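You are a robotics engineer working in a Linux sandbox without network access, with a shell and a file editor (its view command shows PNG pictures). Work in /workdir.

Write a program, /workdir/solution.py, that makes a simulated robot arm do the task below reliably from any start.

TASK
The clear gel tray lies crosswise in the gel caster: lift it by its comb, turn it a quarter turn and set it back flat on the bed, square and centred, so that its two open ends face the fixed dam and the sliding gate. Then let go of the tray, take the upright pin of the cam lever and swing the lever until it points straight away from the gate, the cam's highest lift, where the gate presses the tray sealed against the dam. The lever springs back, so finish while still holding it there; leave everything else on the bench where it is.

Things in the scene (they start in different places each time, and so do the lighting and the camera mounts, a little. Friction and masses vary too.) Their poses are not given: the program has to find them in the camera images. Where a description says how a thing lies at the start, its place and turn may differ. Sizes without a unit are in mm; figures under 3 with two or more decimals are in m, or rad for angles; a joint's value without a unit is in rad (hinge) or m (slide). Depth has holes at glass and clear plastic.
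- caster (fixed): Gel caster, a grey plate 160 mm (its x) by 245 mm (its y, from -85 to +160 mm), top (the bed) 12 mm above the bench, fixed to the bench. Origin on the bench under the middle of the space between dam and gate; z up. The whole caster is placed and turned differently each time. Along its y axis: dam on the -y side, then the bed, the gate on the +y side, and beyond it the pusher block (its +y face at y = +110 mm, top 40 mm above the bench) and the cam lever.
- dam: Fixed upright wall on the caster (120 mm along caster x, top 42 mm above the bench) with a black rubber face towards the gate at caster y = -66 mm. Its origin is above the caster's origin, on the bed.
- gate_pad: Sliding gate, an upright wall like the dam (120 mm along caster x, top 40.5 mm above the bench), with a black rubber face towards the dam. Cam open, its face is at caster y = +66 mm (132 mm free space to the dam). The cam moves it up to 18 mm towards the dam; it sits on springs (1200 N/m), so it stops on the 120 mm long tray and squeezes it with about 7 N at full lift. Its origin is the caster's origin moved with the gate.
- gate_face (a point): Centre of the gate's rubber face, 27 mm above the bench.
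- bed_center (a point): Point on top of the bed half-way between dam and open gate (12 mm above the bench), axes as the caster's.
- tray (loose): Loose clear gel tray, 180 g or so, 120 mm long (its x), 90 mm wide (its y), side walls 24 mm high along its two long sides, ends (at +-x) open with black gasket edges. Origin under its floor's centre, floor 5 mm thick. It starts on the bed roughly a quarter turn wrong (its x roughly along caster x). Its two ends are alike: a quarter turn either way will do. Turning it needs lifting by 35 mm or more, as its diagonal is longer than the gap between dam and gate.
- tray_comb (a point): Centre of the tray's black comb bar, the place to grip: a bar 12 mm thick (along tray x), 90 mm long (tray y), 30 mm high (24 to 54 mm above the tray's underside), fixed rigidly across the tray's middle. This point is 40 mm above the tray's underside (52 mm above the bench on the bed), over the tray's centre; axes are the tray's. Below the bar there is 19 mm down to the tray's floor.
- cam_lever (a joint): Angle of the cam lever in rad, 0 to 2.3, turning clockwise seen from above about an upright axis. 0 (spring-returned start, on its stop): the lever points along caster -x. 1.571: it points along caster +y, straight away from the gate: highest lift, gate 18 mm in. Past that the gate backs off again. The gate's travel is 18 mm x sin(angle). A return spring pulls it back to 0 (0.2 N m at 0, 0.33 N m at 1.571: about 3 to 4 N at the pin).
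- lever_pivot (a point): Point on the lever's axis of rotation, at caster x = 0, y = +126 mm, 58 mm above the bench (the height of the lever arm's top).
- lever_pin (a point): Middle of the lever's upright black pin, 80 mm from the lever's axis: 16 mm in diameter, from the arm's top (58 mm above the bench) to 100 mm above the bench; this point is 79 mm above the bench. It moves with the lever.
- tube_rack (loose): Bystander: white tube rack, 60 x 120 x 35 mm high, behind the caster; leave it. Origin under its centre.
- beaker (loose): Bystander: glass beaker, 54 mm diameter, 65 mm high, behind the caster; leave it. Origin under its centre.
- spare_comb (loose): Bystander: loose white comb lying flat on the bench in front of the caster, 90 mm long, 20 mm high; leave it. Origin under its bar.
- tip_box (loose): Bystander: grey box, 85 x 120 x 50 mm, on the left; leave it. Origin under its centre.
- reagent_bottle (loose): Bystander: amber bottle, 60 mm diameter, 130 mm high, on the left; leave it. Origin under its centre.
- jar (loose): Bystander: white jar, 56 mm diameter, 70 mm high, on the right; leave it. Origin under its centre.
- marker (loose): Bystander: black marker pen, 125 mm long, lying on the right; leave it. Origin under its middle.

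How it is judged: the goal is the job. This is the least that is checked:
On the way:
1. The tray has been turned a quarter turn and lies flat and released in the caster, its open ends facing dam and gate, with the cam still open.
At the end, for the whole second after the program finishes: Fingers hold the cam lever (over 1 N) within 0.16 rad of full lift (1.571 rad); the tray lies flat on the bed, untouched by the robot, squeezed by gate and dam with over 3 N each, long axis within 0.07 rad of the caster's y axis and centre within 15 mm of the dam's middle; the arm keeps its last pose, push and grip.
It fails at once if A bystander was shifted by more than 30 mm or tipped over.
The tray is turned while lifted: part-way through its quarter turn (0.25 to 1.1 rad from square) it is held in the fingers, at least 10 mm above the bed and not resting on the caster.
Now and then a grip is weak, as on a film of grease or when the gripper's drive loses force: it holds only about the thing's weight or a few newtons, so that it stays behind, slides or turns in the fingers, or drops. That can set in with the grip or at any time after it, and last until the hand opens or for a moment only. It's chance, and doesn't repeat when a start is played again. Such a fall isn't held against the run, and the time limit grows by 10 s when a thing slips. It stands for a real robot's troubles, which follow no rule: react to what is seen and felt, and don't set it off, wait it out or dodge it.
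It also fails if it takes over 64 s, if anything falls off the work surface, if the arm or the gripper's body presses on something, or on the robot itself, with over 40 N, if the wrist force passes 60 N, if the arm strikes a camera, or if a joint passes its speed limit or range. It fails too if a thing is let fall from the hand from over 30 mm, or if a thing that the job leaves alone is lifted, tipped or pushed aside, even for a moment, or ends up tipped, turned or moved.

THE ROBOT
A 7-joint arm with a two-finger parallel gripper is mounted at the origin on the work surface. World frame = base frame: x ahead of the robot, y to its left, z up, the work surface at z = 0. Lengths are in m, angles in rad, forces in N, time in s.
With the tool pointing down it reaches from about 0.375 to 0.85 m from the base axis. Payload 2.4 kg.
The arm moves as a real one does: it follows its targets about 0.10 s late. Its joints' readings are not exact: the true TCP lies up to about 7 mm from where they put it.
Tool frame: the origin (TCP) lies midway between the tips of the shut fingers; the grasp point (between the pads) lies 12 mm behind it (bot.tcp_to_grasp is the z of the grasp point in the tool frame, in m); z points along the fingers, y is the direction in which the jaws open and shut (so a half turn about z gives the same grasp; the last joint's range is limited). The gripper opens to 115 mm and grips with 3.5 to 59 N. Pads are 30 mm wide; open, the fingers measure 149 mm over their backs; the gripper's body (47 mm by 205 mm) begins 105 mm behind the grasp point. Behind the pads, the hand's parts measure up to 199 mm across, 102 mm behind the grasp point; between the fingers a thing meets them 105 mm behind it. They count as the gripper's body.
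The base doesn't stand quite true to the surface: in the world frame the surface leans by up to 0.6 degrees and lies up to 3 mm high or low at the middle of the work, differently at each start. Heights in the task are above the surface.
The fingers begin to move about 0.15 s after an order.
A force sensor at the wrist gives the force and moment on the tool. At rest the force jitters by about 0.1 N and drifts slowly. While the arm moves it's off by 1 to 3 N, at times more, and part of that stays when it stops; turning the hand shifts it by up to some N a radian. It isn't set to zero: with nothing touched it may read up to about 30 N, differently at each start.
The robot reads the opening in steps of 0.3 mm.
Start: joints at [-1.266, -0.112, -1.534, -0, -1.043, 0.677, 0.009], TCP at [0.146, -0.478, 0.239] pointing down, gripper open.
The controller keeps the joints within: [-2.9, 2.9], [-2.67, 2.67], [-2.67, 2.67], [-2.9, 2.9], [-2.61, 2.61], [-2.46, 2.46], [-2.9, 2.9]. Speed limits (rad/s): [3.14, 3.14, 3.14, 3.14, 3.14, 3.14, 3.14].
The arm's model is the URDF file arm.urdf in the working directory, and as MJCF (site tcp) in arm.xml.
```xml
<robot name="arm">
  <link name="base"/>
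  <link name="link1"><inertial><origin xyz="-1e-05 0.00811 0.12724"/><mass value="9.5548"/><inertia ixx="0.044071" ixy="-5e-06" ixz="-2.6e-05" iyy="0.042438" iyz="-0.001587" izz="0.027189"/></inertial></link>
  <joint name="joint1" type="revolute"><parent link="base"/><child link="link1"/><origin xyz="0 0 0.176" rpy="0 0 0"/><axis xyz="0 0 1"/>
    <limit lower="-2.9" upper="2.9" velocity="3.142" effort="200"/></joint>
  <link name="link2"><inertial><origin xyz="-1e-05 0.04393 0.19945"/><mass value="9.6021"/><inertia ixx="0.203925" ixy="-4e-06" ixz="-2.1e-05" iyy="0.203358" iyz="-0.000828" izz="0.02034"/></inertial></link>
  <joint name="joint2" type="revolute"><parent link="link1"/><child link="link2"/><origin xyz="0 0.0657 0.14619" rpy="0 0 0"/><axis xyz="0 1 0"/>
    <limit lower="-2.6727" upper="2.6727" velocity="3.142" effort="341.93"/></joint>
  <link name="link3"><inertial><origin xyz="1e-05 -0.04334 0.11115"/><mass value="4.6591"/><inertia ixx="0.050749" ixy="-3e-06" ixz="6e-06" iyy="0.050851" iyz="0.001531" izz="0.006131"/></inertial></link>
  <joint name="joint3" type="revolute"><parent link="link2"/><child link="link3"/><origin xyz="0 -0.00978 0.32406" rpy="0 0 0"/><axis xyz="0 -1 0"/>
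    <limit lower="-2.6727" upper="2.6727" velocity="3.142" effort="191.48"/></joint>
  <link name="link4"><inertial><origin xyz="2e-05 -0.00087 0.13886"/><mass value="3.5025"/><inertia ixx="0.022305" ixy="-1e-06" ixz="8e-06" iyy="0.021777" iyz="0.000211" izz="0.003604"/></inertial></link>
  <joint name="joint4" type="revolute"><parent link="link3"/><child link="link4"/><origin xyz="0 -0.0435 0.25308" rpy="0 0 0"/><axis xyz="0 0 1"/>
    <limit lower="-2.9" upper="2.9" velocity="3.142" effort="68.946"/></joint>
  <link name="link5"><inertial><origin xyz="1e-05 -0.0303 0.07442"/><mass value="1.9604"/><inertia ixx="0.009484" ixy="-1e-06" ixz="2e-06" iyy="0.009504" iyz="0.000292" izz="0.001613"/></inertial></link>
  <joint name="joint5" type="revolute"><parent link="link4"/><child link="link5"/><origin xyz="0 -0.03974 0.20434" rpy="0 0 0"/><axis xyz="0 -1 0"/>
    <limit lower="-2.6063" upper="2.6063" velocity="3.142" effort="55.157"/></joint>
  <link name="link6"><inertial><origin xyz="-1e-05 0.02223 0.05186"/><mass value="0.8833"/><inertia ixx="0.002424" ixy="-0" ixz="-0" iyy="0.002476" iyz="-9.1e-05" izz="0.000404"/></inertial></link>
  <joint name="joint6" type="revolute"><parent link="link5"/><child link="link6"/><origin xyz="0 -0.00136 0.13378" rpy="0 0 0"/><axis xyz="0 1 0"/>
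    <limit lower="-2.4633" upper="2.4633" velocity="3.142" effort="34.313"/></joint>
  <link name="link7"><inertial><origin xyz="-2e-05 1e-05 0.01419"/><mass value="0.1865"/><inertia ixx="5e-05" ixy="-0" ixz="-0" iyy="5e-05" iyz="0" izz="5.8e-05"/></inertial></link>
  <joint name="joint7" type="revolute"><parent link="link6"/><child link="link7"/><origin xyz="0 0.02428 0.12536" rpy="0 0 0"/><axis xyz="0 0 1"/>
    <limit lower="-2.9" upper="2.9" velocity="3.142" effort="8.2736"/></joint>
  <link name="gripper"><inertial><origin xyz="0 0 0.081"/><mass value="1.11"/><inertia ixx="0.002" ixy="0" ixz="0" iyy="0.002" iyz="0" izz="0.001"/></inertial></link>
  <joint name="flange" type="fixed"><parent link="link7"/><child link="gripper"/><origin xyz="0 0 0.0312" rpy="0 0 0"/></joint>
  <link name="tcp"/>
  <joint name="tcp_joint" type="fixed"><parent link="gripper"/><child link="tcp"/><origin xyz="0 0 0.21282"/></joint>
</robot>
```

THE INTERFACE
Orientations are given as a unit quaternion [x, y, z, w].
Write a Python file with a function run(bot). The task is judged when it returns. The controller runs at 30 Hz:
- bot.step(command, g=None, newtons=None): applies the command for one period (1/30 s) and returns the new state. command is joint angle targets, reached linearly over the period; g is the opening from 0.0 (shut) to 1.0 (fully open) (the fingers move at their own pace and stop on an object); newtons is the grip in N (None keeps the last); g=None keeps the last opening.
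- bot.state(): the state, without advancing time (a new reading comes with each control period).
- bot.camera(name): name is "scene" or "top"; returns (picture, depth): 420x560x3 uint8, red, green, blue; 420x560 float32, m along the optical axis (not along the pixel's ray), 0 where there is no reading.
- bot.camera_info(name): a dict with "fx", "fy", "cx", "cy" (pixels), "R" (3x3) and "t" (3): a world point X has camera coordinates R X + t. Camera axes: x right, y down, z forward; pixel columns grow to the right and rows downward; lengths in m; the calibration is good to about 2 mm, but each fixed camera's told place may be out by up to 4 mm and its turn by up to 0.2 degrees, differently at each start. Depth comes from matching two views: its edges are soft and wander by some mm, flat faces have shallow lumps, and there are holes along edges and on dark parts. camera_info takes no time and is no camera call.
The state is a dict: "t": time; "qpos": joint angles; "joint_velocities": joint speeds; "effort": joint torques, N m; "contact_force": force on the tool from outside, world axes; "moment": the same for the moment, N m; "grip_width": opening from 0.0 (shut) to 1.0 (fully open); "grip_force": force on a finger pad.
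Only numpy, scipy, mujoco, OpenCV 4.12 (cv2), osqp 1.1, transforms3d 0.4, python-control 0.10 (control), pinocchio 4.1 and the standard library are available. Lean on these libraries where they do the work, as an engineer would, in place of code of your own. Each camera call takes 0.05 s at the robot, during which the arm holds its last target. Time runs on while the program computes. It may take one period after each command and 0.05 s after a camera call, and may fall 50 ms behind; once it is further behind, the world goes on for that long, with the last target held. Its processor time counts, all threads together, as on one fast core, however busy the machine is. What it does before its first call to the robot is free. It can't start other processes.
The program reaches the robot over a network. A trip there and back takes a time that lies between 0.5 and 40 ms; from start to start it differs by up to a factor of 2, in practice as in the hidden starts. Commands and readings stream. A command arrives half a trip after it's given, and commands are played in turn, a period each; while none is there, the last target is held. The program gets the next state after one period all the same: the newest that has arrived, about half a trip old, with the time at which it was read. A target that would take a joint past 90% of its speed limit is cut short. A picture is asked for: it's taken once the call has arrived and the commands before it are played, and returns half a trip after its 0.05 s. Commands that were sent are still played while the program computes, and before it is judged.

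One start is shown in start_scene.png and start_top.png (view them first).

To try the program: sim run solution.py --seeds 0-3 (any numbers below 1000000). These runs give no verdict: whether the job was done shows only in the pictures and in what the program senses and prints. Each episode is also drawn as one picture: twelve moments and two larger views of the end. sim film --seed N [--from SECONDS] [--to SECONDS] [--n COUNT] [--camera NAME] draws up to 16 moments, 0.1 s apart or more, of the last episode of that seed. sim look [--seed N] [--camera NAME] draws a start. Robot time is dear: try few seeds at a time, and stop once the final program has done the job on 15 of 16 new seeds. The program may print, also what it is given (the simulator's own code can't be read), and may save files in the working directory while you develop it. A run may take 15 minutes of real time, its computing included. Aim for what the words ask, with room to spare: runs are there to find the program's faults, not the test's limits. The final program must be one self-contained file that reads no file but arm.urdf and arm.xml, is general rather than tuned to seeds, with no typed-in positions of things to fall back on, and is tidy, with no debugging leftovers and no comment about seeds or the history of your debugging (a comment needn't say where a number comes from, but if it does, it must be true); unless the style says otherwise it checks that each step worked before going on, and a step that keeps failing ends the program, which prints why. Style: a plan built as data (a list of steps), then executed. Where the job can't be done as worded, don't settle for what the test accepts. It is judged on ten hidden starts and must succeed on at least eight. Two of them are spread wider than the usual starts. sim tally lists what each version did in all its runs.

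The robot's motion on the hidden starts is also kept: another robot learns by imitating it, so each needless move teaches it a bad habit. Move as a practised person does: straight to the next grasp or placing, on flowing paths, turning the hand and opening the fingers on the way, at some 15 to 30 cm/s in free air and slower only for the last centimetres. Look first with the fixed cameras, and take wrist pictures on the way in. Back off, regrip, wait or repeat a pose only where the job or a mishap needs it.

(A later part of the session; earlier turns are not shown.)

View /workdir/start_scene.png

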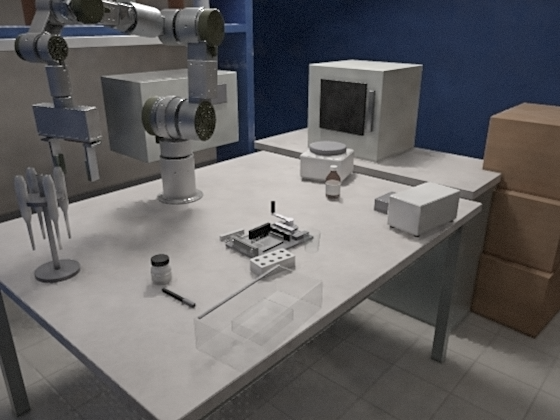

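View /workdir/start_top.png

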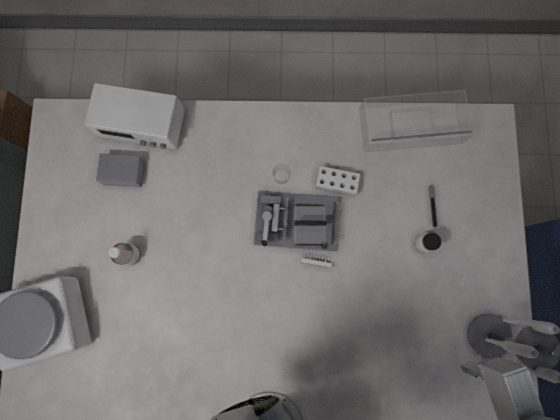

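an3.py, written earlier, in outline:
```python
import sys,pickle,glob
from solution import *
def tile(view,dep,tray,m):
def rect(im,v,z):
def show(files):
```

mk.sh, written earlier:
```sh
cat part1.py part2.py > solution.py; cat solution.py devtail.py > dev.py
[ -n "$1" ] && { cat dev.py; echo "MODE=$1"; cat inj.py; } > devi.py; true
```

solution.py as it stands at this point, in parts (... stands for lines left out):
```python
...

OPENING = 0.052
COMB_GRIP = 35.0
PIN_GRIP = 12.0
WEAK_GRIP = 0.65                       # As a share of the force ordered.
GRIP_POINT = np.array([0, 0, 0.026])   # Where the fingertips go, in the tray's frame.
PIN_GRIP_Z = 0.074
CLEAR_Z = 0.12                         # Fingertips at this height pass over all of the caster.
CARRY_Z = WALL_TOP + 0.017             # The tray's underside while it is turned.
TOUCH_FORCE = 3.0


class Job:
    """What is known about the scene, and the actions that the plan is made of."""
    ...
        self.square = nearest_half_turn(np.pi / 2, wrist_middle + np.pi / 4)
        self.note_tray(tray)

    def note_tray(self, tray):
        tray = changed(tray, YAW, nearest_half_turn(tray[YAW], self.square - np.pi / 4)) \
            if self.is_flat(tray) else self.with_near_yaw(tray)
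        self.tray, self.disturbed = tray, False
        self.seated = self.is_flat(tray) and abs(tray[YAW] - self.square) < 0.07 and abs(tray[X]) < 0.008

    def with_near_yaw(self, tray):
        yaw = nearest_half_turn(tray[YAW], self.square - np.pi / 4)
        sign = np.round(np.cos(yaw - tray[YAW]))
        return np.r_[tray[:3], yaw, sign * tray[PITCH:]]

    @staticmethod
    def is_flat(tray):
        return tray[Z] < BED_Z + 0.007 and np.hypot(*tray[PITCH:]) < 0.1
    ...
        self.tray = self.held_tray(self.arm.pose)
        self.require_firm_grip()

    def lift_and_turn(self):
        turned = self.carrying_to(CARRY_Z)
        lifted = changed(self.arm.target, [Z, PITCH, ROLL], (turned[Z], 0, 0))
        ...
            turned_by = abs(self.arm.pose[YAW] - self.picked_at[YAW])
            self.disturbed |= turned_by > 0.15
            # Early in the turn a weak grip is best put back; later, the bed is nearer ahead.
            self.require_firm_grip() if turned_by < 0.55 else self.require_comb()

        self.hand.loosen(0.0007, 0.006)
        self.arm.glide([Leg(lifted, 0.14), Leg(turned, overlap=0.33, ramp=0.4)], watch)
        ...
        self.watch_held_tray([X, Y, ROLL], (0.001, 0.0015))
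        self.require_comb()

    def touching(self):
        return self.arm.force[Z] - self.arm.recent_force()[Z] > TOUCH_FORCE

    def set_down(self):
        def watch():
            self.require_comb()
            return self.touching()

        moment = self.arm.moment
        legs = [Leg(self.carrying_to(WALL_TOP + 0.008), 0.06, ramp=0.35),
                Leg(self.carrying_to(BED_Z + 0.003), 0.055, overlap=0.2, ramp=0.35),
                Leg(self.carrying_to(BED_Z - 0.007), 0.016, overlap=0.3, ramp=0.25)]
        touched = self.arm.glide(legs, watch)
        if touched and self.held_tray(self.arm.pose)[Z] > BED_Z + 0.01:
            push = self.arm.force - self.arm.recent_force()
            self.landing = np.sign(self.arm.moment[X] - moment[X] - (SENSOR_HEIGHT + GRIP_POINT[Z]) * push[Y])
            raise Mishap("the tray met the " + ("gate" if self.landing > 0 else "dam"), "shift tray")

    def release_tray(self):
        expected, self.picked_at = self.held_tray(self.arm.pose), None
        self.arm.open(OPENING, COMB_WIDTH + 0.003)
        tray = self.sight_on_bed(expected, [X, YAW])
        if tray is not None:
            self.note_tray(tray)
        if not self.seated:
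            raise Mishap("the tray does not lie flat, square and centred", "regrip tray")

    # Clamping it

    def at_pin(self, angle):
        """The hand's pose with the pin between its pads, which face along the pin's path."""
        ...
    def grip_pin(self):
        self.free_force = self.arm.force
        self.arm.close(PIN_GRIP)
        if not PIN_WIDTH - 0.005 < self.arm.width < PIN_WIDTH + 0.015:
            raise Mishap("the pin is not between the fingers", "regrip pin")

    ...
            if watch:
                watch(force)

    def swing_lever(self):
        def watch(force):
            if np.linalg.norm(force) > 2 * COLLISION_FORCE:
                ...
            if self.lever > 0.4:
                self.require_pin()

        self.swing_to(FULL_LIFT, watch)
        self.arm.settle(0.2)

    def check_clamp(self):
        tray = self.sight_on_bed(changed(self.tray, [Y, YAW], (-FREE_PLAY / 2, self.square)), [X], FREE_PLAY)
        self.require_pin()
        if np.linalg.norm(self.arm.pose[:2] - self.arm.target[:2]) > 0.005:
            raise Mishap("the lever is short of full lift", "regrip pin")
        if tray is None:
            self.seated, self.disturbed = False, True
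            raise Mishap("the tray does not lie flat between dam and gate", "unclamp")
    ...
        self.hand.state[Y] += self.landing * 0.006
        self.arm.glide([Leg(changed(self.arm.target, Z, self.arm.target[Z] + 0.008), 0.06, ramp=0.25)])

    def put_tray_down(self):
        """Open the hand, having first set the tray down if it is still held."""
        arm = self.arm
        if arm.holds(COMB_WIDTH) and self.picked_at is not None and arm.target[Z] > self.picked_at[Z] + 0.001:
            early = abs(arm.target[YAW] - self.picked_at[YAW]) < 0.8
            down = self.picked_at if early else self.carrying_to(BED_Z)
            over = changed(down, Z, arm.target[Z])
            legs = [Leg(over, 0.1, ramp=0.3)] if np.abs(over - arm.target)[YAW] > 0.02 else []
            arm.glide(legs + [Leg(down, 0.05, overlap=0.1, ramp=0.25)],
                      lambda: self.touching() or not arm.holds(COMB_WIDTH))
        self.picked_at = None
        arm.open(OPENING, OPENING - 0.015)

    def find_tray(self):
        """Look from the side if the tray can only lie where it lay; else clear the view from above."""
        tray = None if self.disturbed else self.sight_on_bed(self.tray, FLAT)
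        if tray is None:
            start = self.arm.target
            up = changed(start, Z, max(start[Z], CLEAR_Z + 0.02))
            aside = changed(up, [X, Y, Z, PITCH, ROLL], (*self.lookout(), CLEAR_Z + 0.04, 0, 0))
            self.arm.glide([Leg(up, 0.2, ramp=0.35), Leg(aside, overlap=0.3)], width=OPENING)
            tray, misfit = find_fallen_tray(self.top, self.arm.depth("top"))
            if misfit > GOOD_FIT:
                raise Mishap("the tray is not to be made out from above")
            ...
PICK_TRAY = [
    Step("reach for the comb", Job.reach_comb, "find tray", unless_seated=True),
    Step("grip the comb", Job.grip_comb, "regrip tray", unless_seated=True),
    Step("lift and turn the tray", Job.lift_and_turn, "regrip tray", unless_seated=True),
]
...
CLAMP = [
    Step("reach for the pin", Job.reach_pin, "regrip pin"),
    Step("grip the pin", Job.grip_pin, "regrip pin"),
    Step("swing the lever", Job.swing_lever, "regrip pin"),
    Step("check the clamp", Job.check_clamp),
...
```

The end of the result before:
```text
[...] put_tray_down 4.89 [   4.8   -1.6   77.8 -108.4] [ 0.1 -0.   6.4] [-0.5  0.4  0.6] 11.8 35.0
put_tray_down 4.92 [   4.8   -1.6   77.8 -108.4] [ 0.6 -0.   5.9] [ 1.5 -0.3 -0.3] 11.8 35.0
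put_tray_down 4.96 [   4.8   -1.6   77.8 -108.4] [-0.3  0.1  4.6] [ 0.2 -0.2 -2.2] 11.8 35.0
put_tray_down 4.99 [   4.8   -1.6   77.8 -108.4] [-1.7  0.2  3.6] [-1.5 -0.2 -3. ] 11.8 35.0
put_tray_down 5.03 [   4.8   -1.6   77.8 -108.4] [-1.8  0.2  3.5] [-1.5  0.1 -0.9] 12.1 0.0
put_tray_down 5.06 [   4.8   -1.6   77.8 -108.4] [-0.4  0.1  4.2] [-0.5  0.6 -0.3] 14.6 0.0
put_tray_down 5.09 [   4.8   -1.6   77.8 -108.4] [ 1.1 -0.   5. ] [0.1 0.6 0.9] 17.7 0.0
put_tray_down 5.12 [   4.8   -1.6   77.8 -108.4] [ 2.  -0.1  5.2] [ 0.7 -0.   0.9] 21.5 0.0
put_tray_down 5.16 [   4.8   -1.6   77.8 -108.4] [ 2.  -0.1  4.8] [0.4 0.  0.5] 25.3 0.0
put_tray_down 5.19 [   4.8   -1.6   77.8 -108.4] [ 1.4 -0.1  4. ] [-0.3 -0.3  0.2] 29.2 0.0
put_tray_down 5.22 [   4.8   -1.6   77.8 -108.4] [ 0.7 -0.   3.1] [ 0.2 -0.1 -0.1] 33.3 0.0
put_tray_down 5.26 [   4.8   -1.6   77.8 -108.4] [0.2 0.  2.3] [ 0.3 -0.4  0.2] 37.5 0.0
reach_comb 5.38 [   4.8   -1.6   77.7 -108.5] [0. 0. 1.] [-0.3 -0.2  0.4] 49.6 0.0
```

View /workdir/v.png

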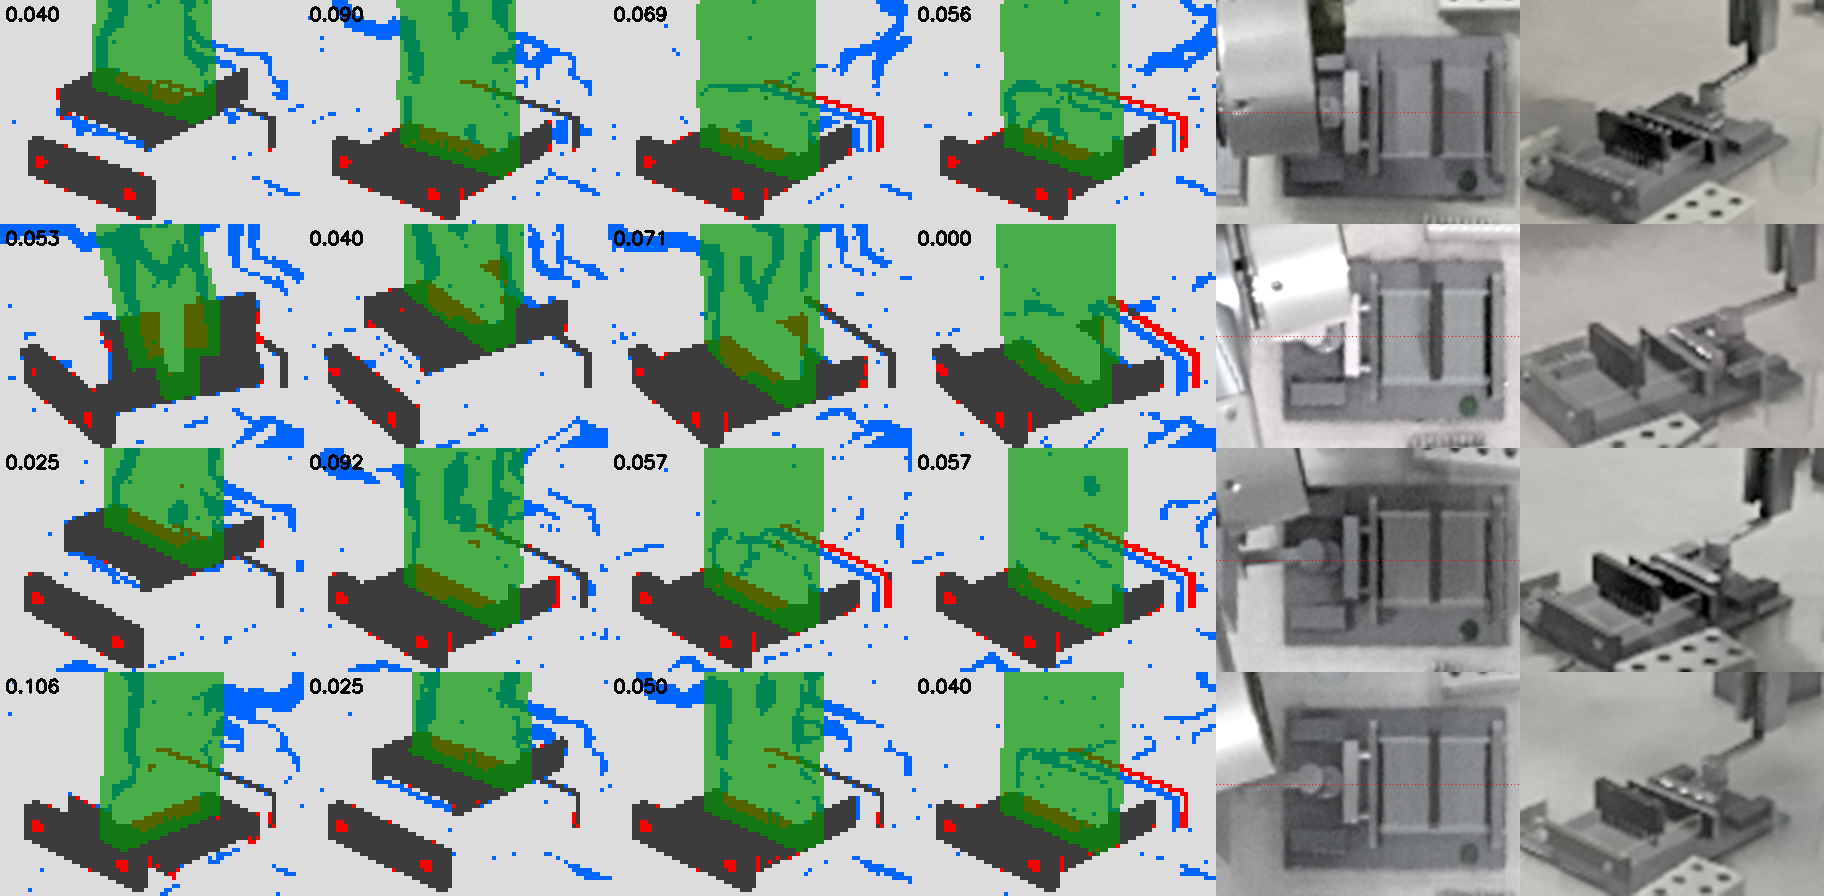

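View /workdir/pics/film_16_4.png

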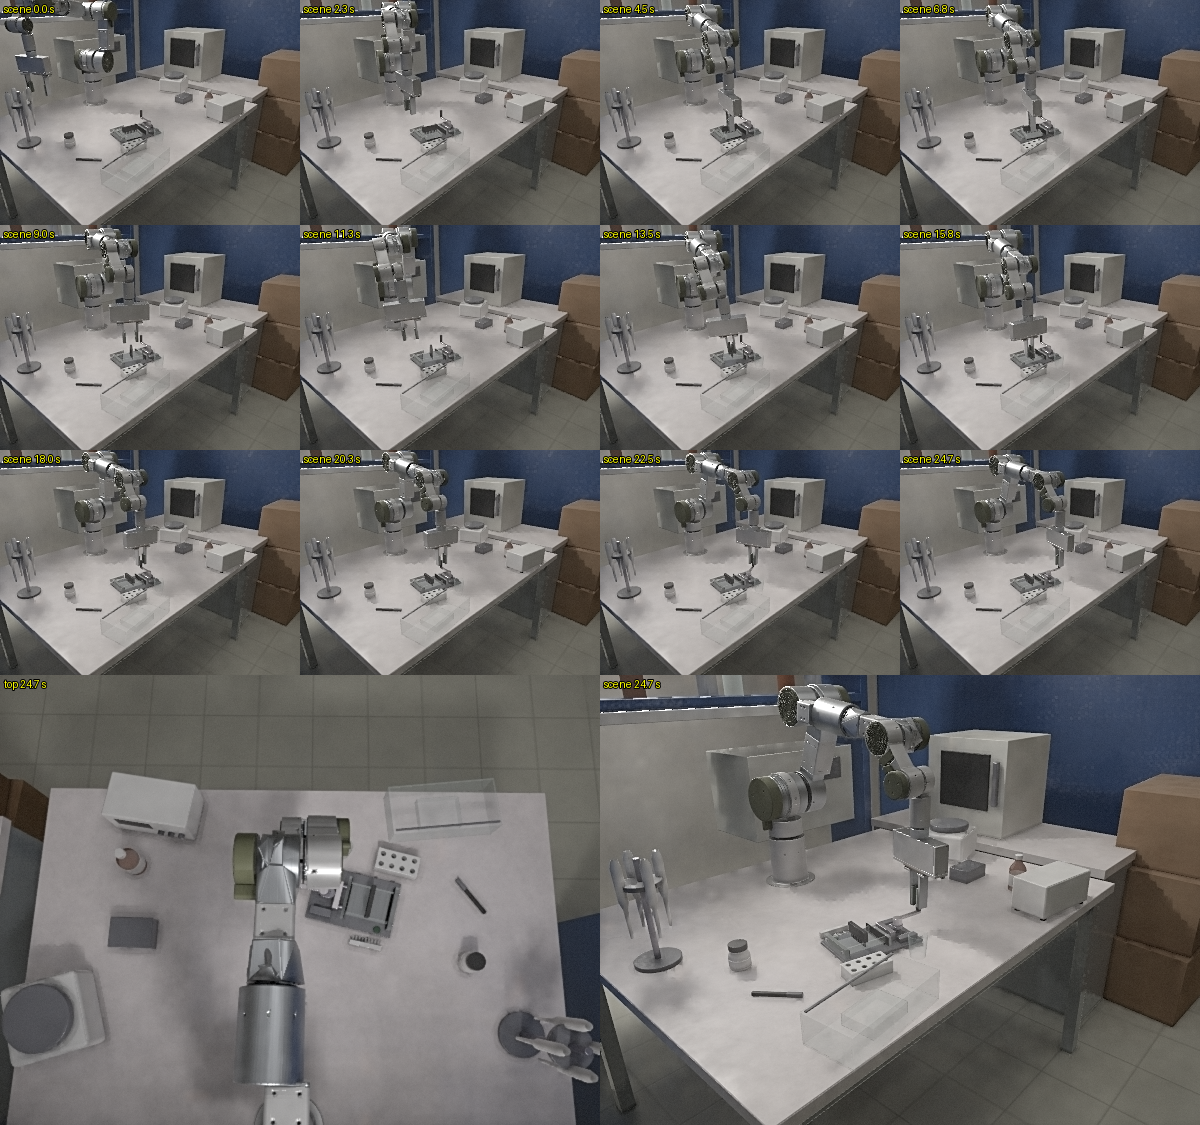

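```bash
cd /workdir; python - <<'E'
s=open('part2.py').read()
def rep(a,b):
    global s
    assert a in s,a
    s=s.replace(a,b)
def between(a,b,new):
    global s
    i=s.index(a);j=s.index(b,i);s=s[:i]+new+s[j:]
between("    def note_tray","    @staticmethod",'''    def note_tray(self, tray):
        """Remember where the tray lies; of its two like ends, take the one that suits the wrist."""
        yaw = nearest_half_turn(tray[YAW], self.square - np.pi / 4)
        same_end = np.round(np.cos(yaw - tray[YAW]))
        self.tray, self.disturbed = np.r_[tray[:3], yaw, same_end * tray[PITCH:]], False
        self.seated = self.is_flat(tray) and abs(yaw - self.square) < 0.07 and abs(tray[X]) < 0.008

''')
between("    def touching","    def release_tray",'''    def set_down(self):
        arm = self.arm

        def touching():
            self.require_comb()
            return arm.force[Z] - arm.recent_force()[Z] > TOUCH_FORCE

        def on_bed():
            return self.held_tray(arm.pose)[Z] < BED_Z + 0.008

        force, moment = arm.force, arm.moment
        arm.glide([Leg(self.carrying_to(WALL_TOP + 0.008), 0.06, ramp=0.35),
                   Leg(self.carrying_to(BED_Z + 0.003), 0.055, overlap=0.2, ramp=0.35),
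                   Leg(self.carrying_to(BED_Z - 0.007), 0.016, overlap=0.3, ramp=0.25)], touching)
        if on_bed():
            return
        # An early touch: either the tray has slid down in the fingers, or it is on a wall.
        tipping = (arm.moment - moment)[X] - (SENSOR_HEIGHT + GRIP_POINT[Z]) * (arm.force - force)[Y]
        self.require_firm_grip()
        self.hand.loosen(0, 0.01)
        self.watch_held_tray([X, Y], (0.003, 0.0015))
        if not on_bed():
            self.landing = np.sign(tipping)
            raise Mishap("it met the " + ("gate" if self.landing > 0 else "dam"), "shift tray")

''')
between("    def put_tray_down","    def find_tray",'''    def put_tray_down(self):
        """Open the hand, having first set the tray down if it is still held."""
        arm = self.arm
        if self.picked_at is not None and arm.holds(COMB_WIDTH):
            turned_by = abs(arm.target[YAW] - self.picked_at[YAW])
            down = self.picked_at if turned_by < 1.0 else self.carrying_to(BED_Z)
            if arm.target[Z] > down[Z] + 0.002:
                self.lower_until_supported(down, turn_first=abs(down[YAW] - arm.target[YAW]) > 0.1)
        self.picked_at = None
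        arm.open(OPENING, OPENING - 0.015)

    def lower_until_supported(self, down, turn_first):
        arm = self.arm
        if turn_first:
            arm.glide([Leg(changed(down, Z, arm.target[Z]), 0.1, ramp=0.3)], lambda: not arm.holds(COMB_WIDTH))
        # Braking upsets the force reading, and a false touch here would drop the tray.
        arm.settle(0.3)
        hanging = np.median(arm.forces[-4:], axis=0)[Z]
        arm.glide([Leg(down, 0.035, ramp=0.25)],
                  lambda: arm.force[Z] - hanging > 2 * TOUCH_FORCE or not arm.holds(COMB_WIDTH))

''')
rep("PIN_GRIP = 12.0","PIN_GRIP = 14.0")
rep("PIN_GRIP_Z = 0.074","PIN_GRIP_Z = 0.072")
rep("TOUCH_FORCE = 3.0\n","TOUCH_FORCE = 3.0\nLEVER_LEAD = 0.03                      # Friction in the joints leaves the hand a little short.\n")
rep("self.swing_to(FULL_LIFT, watch)","self.swing_to(FULL_LIFT + LEVER_LEAD, watch)")
rep("PIN_WIDTH - 0.005 < self.arm.width < PIN_WIDTH + 0.015","PIN_WIDTH - 0.005 < self.arm.width < OPENING - 0.005")
rep('''        if np.linalg.norm(self.arm.pose[:2] - self.arm.target[:2]) > 0.005:
            raise Mishap("the lever is short of full lift", "regrip pin")
''','''        pin = self.arm.pose + self.hand.error
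        if abs(np.arctan2(pin[Y] - PIVOT_Y, -pin[X]) - FULL_LIFT) > 0.1:
            raise Mishap("the lever is not at full lift", "regrip pin")
''')
rep('''            self.require_firm_grip() if turned_by < 0.55 else self.require_comb()
''','''            if turned_by < 0.55:
                self.require_firm_grip()
            self.require_comb()
''')
open('part2.py','w').write(s)
E
cat > lev.py <<'E'
from an3 import *
from scipy.ndimage import map_coordinates as mc
for fn in sys.argv[1:]:
    d=pickle.load(open(fn,'rb'));(im,dep),v=d['end']['scene'];v=View(**v);g=im.mean(2);A=np.arange(1.25,1.9,.005)
    P=np.array([[(-.08*np.cos(a),.126+.08*np.sin(a),z) for z in(.060,.062,.064)] for a in A]);uv=v.project(P)
    pr=sum(mc(g,[uv[...,1],uv[...,0]+o],order=1).mean(1) for o in(-1.5,-.75,0,.75,1.5))
    (im,dep),tv=d['end']['top'];r,m=find_fallen_tray(View(**tv),dep)
    L=d['L'];sq=[(round(l[1],2),l[0],round(l[7],1)) for l in L if l[0] in('lift_and_turn','set_down') and l[7]<30 or l[0]=='swing_lever' and l[7]<11]
    sd=[l for l in L if l[0]=='set_down'];fz=np.array([l[4][2] for l in sd]);noise=max(fz[i]-np.median(fz[max(0,i-13):i-3]) for i in range(5,len(fz)-3))
    v,dep,g,ax,res=d['pics'][-2];y=sight_tray(View(**v),dep,g,FLAT)[0][1]
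    print(fn,'lever-pi/2 %.3f'%(A[pr.argmin()]-np.pi/2),'tray',r[[0,1]]*1e3,'yaw %.3f'%(r[3]%np.pi-np.pi/2),'(%.2f)'%m,'set y %.1f'%(y*1e3),'fz noise %.1f'%noise,sq[:3],len(sq))
E
mkdir -p old; mv log/* old/; sh mk.sh; sim run dev.py --seeds 10-17 | grep -v drawn; python lev.py log/r*; python an3.py log/r*
```

View /workdir/v.png

```text
seed 10: ran (13.57 s, 0.31 s of it while the program computed)
  peaks (forces smoothed over 0.04 s; joint_speed as a share of its limit): {'wrist_N': 13.15, 'joint_speed': 0.54}
  printed:
    0.47 survey est [0. 0. 0. 0.] w 114.9 sq 0.0 [ 626.5 -183.7   -3.2] yaw -0.20 [ -4.7   5.   12.  -15.7   0.    0. ]
       sight [ -3.8   5.   12.  -15.7  -1.8  -0. ] -> [ -6.6   5.2  12.  -15.7  -1.8  -0. ] 0.062
    4.30 grip_comb est [-2.6  0.  -0.  -0.4] w 11.8 sq 35.0
       sight [   0.3    2.8   62.  1573.6    0.5   -2.6] -> [   7.5    4.7   62.  1573.6    0.5  -31.6] 0.046
    6.22 lift_and_turn est [-2.4  3.7 -3.7 -1.8] w 11.8 sq 35.0
    7.69 set_down est [-2.4  3.7 -3.7 -1.8] w 11.8 sq 35.0 [   0.5   -0.5   11.  1570.2    0.5   -0.9]
       sight [   0.5   -0.5   12.  1570.2    0.     0. ] -> [   2.5   -0.5   12.  1569.4    0.     0. ] 0.049
    10.22 grip_pin est [-2.4  3.7 -3.7 -1.8] w 15.6 sq 14.0
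    11.99 swing_lever est [-2.4  3.7 -3.7 -1.8] w 15.6 sq 14.1 [-0.6  3. ] [-1.5 -7.7 10.5]
       sight [   2.5   -6.    12.  1570.8    0.     0. ] -> [   3.1   -6.    12.  1570.8    0.     0. ] 0.045
    The tray is turned and clamped; holding the lever at full lift.
    log/r626_183.pkl
seed 11: ran (13.17 s, 0.32 s of it while the program computed)
  peaks (forces smoothed over 0.04 s; joint_speed as a share of its limit): {'wrist_N': 15.06, 'joint_speed': 0.54}
  printed:
    0.46 survey est [0. 0. 0. 0.] w 114.9 sq 0.0 [ 511.8 -137.5   -2.6] yaw -0.26 [  -8.1    3.1   12.  -132.     0.     0. ]
       sight [  -7.2    3.    12.1 -131.9   -1.8    0.2] -> [ -16.4    4.7   12.1 -131.9   -1.8    0.2] 0.053
    4.04 grip_comb est [-8.4  1.1 -0.1 -0.3] w 11.8 sq 34.9
       sight [  -0.2    2.4   61.1 1573.7    0.    -2.1] -> [   0.4    3.4   61.1 1573.7    0.    -1. ] 0.031
    6.03 lift_and_turn est [-8.3  1.9 -0.9 -0.1] w 11.8 sq 34.9
    7.33 set_down est [-8.3  1.9 -0.9 -0.1] w 11.8 sq 35.0 [  -0.5    0.1   12.8 1570.8    0.     1.3]
       sight [  -0.5    0.1   12.  1570.8    0.     0. ] -> [  -0.7    0.1   12.  1576.3    0.     0. ] 0.009
    9.84 grip_pin est [-8.3  1.9 -0.9 -0.1] w 15.6 sq 14.0
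    11.61 swing_lever est [-8.3  1.9 -0.9 -0.1] w 15.6 sq 14.0 [0. 3.] [-2.9 -3.1 12.9]
       sight [  -0.7   -6.    12.  1570.8    0.     0. ] -> [  -0.3   -6.    12.  1570.8    0.     0. ] 0.028
    The tray is turned and clamped; holding the lever at full lift.
    log/r511_137.pkl
seed 12: ran (13.32 s, 0.33 s of it while the program computed)
  peaks (forces smoothed over 0.04 s; joint_speed as a share of its limit): {'wrist_N': 14.6, 'joint_speed': 0.54}
  printed:
    0.48 survey est [0. 0. 0. 0.] w 114.9 sq 0.0 [ 521.6 -142.8   -0.9] yaw -0.18 [  -3.4   -2.4   12.  -134.4    0.     0. ]
       sight [  -2.6   -2.5   12.  -134.2   -1.6   -0. ] -> [  -9.9   -0.5   12.  -134.2   -1.6   -0. ] 0.064
    4.08 grip_comb est [-6.4  0.9  0.2 -0.2] w 11.8 sq 35.0
       sight [  -0.1   -0.    61.2 1569.2    0.2   -2. ] -> [   5.8    6.    61.2 1569.2    0.2   11. ] 0.018
    6.08 lift_and_turn est [-5.5  6.6 -5.6 -0. ] w 11.8 sq 35.0
    7.44 set_down est [-5.5  6.6 -5.6 -0. ] w 11.8 sq 35.0 [   0.    -0.1   12.7 1570.8    0.3    0.2]
       sight [   0.    -0.1   12.  1570.8    0.     0. ] -> [   0.6   -0.1   12.  1560.4    0.     0. ] 0.045
    9.97 grip_pin est [-5.5  6.6 -5.6 -0. ] w 15.6 sq 14.0
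    11.73 swing_lever est [-5.5  6.6 -5.6 -0. ] w 15.6 sq 14.0 [0.1 3. ] [-3.1 -2.8 12. ]
       sight [   0.6   -6.    12.  1570.8    0.     0. ] -> [   1.5   -6.    12.  1570.8    0.     0. ] 0.041
    The tray is turned and clamped; holding the lever at full lift.
    log/r521_142.pkl
seed 13: ran (13.92 s, 0.34 s of it while the program computed)
  peaks (forces smoothed over 0.04 s; joint_speed as a share of its limit): {'wrist_N': 14.34, 'joint_speed': 0.54}
  printed:
    0.48 survey est [0. 0. 0. 0.] w 114.9 sq 0.0 [623.6 -20.3   1. ] yaw -0.13 [ -10.6    3.5   12.  -177.5    0.     0. ]
       sight [ -10.1    3.4   12.  -177.5   -0.9    0.2] -> [ -10.3    3.9   12.  -177.5   -0.9    0.2] 0.101
    4.63 grip_comb est [ 0.1 -0.  -0.  -0.3] w 11.8 sq 35.0
       sight [  -0.2    2.7   61.7 1573.5   -0.3   -2.5] -> [   9.5   12.    61.7 1573.5   -0.3   -5.6] 0.019
    6.65 lift_and_turn est [ 1.7  8.4 -8.7  0.1] w 11.8 sq 35.0
    8.08 set_down est [ 1.7  8.4 -8.7  0.1] w 11.8 sq 35.0 [   0.4   -0.3   12.8 1570.4    0.1   -0.7]
       sight [   0.4   -0.3   12.  1570.4    0.     0. ] -> [   0.9   -0.3   12.  1564.7    0.     0. ] 0.047
    10.60 grip_pin est [ 1.7  8.4 -8.7  0.1] w 15.6 sq 14.0
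    12.37 swing_lever est [ 1.7  8.4 -8.7  0.1] w 15.6 sq 14.0 [-0.3  3. ] [-2.5 -3.5 11.9]
       sight [   0.9   -6.    12.  1570.8    0.     0. ] -> [   0.9   -6.    12.  1570.8    0.     0. ] 0.090
    The tray is turned and clamped; holding the lever at full lift.
    log/r623_20.pkl
seed 14: ran (13.19 s, 0.29 s of it while the program computed)
  peaks (forces smoothed over 0.04 s; joint_speed as a share of its limit): {'wrist_N': 14.51, 'joint_speed': 0.55}
  printed:
    0.45 survey est [0. 0. 0. 0.] w 114.9 sq 0.0 [ 545.9 -225.1    1.2] yaw 0.22 [ 3.2  0.1 12.  78.4  0.   0. ]
       sight [ 3.8  0.1 12.  78.4 -1.2 -1. ] -> [ 2.   0.9 12.  78.4 -1.2 -1. ] 0.085
    3.97 grip_comb est [-1.3 -0.1  0.7 -0.3] w 11.8 sq 35.0
       sight [   1.5   -0.3   60.4 1570.5    1.5   -2. ] -> [  11.6    6.4   60.4 1570.5    1.5  -20.5] 0.039
    5.83 lift_and_turn est [-1.9  8.4 -8.  -1.3] w 11.8 sq 35.0
    7.33 set_down est [-1.9  8.4 -8.  -1.3] w 11.8 sq 35.0 [   0.3   -0.3   11.3 1570.8    0.6   -0.4]
       sight [   0.3   -0.3   12.  1570.8    0.     0. ] -> [   1.6   -0.3   12.  1581.3    0.     0. ] 0.056
    9.84 grip_pin est [-1.9  8.4 -8.  -1.3] w 15.6 sq 14.0
    11.61 swing_lever est [-1.9  8.4 -8.  -1.3] w 15.6 sq 14.0 [0.1 3. ] [-1.8  1.3  8.4]
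       sight [   1.6   -6.    12.  1570.8    0.     0. ] -> [   1.5   -6.    12.  1570.8    0.     0. ] 0.047
    The tray is turned and clamped; holding the lever at full lift.
    log/r545_225.pkl
seed 15: ran (13.83 s, 0.3 s of it while the program computed)
  peaks (forces smoothed over 0.04 s; joint_speed as a share of its limit): {'wrist_N': 15.25, 'joint_speed': 0.54}
  printed:
    0.47 survey est [0. 0. 0. 0.] w 114.9 sq 0.0 [588.9  13.1  -2. ] yaw -0.25 [  1.7  -2.7  12.  -57.6   0.    0. ]
       sight [  2.5  -2.8  12.  -57.6  -1.6   0.4] -> [ -5.   -2.6  12.  -57.6  -1.6   0.4] 0.082
    4.66 grip_comb est [-7.4  0.4 -0.3 -0.6] w 11.8 sq 34.9
       sight [  -0.1   -0.    61.6 1568.7   -1.2   -2. ] -> [  10.9   -3.    61.6 1568.7   -1.2   -7.4] 0.066
    6.62 lift_and_turn est [-7.2  3.1 -3.  -4.3] w 11.8 sq 35.0
    7.95 set_down est [-7.2  3.1 -3.  -4.3] w 11.8 sq 35.0 [   0.3    0.3   11.7 1570.8   -0.5   -0.6]
       sight [   0.3    0.3   12.  1570.8    0.     0. ] -> [   2.9    0.3   12.  1572.5    0.     0. ] 0.051
    10.47 grip_pin est [-7.2  3.1 -3.  -4.3] w 15.6 sq 14.0
    12.24 swing_lever est [-7.2  3.1 -3.  -4.3] w 15.6 sq 14.0 [-1.7  3. ] [-2.7 -3.9 13.1]
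       sight [   2.9   -6.    12.  1570.8    0.     0. ] -> [   2.6   -6.    12.  1570.8    0.     0. ] 0.024
    The tray is turned and clamped; holding the lever at full lift.
    log/r588_-13.pkl
seed 16: ran (13.03 s, 0.33 s of it while the program computed)
  peaks (forces smoothed over 0.04 s; joint_speed as a share of its limit): {'wrist_N': 14.12, 'joint_speed': 0.55}
  printed:
    0.47 survey est [0. 0. 0. 0.] w 114.9 sq 0.0 [ 565.7 -245.3    1.8] yaw -0.08 [  3.3  -4.1  12.  130.7   0.    0. ]
       sight [  4.   -4.   12.  130.6  -1.6  -0.6] -> [ -2.4  -4.5  12.  130.6  -1.6  -0.6] 0.113
    4.03 grip_comb est [-6.  -0.8  0.4 -0.4] w 11.8 sq 35.0
       sight [   0.4   -0.2   61.3 1569.4    1.1   -2.7] -> [   3.1    2.2   61.3 1569.4    1.1   -1.6] 0.029
    5.85 lift_and_turn est [-6.4  1.9 -2.4 -0.5] w 11.8 sq 35.0
    7.18 set_down est [-6.4  1.9 -2.4 -0.5] w 11.8 sq 35.0 [  -0.4    0.1   12.2 1570.7   -0.2    1.2]
       sight [  -0.4    0.1   12.  1570.7    0.     0. ] -> [  -0.     0.1   12.  1585.3    0.     0. ] 0.070
    9.70 grip_pin est [-6.4  1.9 -2.4 -0.5] w 15.6 sq 14.0
    11.47 swing_lever est [-6.4  1.9 -2.4 -0.5] w 15.6 sq 14.0 [0.1 3. ] [-3.6  3.5  9.5]
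       sight [  -0.    -6.    12.  1570.8    0.     0. ] -> [   0.9   -6.    12.  1570.8    0.     0. ] 0.048
    The tray is turned and clamped; holding the lever at full lift.
    log/r565_245.pkl
seed 17: ran (13.02 s, 0.31 s of it while the program computed)
  peaks (forces smoothed over 0.04 s; joint_speed as a share of its limit): {'wrist_N': 12.76, 'joint_speed': 0.54}
  printed:
    0.46 survey est [0. 0. 0. 0.] w 114.9 sq 0.0 [ 504.8 -218.4   -6.6] yaw -0.06 [-6.6 -1.  12.  34.6  0.   0. ]
       sight [-6.  -0.9 12.  34.7 -1.1 -0.6] -> [-13.5  -1.1  12.   34.7  -1.1  -0.6] 0.096
    3.85 grip_comb est [-7.2 -0.2  0.2 -0.4] w 11.8 sq 35.0
       sight [  -0.2   -0.1   61.3 1568.8    0.6   -2.1] -> [   8.5    8.6   61.3 1568.8    0.6  -11.3] 0.042
    5.73 lift_and_turn est [-7.4  8.3 -8.4 -0.3] w 11.8 sq 35.0
    7.17 set_down est [-7.4  8.3 -8.4 -0.3] w 11.8 sq 35.0 [  -0.1   -0.1   12.6 1570.6    0.     0.4]
       sight [  -0.1   -0.1   12.  1570.6    0.     0. ] -> [   1.4   -0.1   12.  1575.9    0.     0. ] 0.039
    9.68 grip_pin est [-7.4  8.3 -8.4 -0.3] w 15.6 sq 14.0
    11.45 swing_lever est [-7.4  8.3 -8.4 -0.3] w 15.6 sq 14.0 [0.3 3. ] [-3.1  3.3  9.2]
       sight [   1.4   -6.    12.  1570.8    0.     0. ] -> [   1.8   -6.    12.  1570.8    0.     0. ] 0.051
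    The tray is turned and clamped; holding the lever at full lift.
    log/r504_218.pkl
8 run
log/r504_218.pkl lever-pi/2 -0.036 tray [ 1.7 -8. ] yaw 0.005 (0.32) set y -0.5 fz noise 1.3 [] 0
log/r511_137.pkl lever-pi/2 -0.061 tray [ 0.5 -6.2] yaw 0.007 (0.18) set y -0.5 fz noise 0.6 [] 0
log/r521_142.pkl lever-pi/2 -0.071 tray [ 1.7 -6.4] yaw 0.000 (0.19) set y -1.4 fz noise 0.9 [] 0
log/r545_225.pkl lever-pi/2 -0.051 tray [  1.1 -22.2] yaw -0.038 (0.34) set y -1.3 fz noise 0.9 [] 0
log/r565_245.pkl lever-pi/2 -0.076 tray [ 1.3 -6.5] yaw -0.002 (0.18) set y -1.5 fz noise 1.0 [] 0
log/r588_-13.pkl lever-pi/2 -0.041 tray [ 2.9 -5.8] yaw 0.001 (0.19) set y 1.9 fz noise 1.4 [(6.19, 'lift_and_turn', 13.6)] 1
log/r623_20.pkl lever-pi/2 -0.041 tray [ 0.8 -6. ] yaw 0.002 (0.19) set y 12.1 fz noise 1.5 [] 0
log/r626_183.pkl lever-pi/2 -0.051 tray [ 2.7 -6.1] yaw 0.000 (0.19) set y 2.4 fz noise 1.4 [] 0
```

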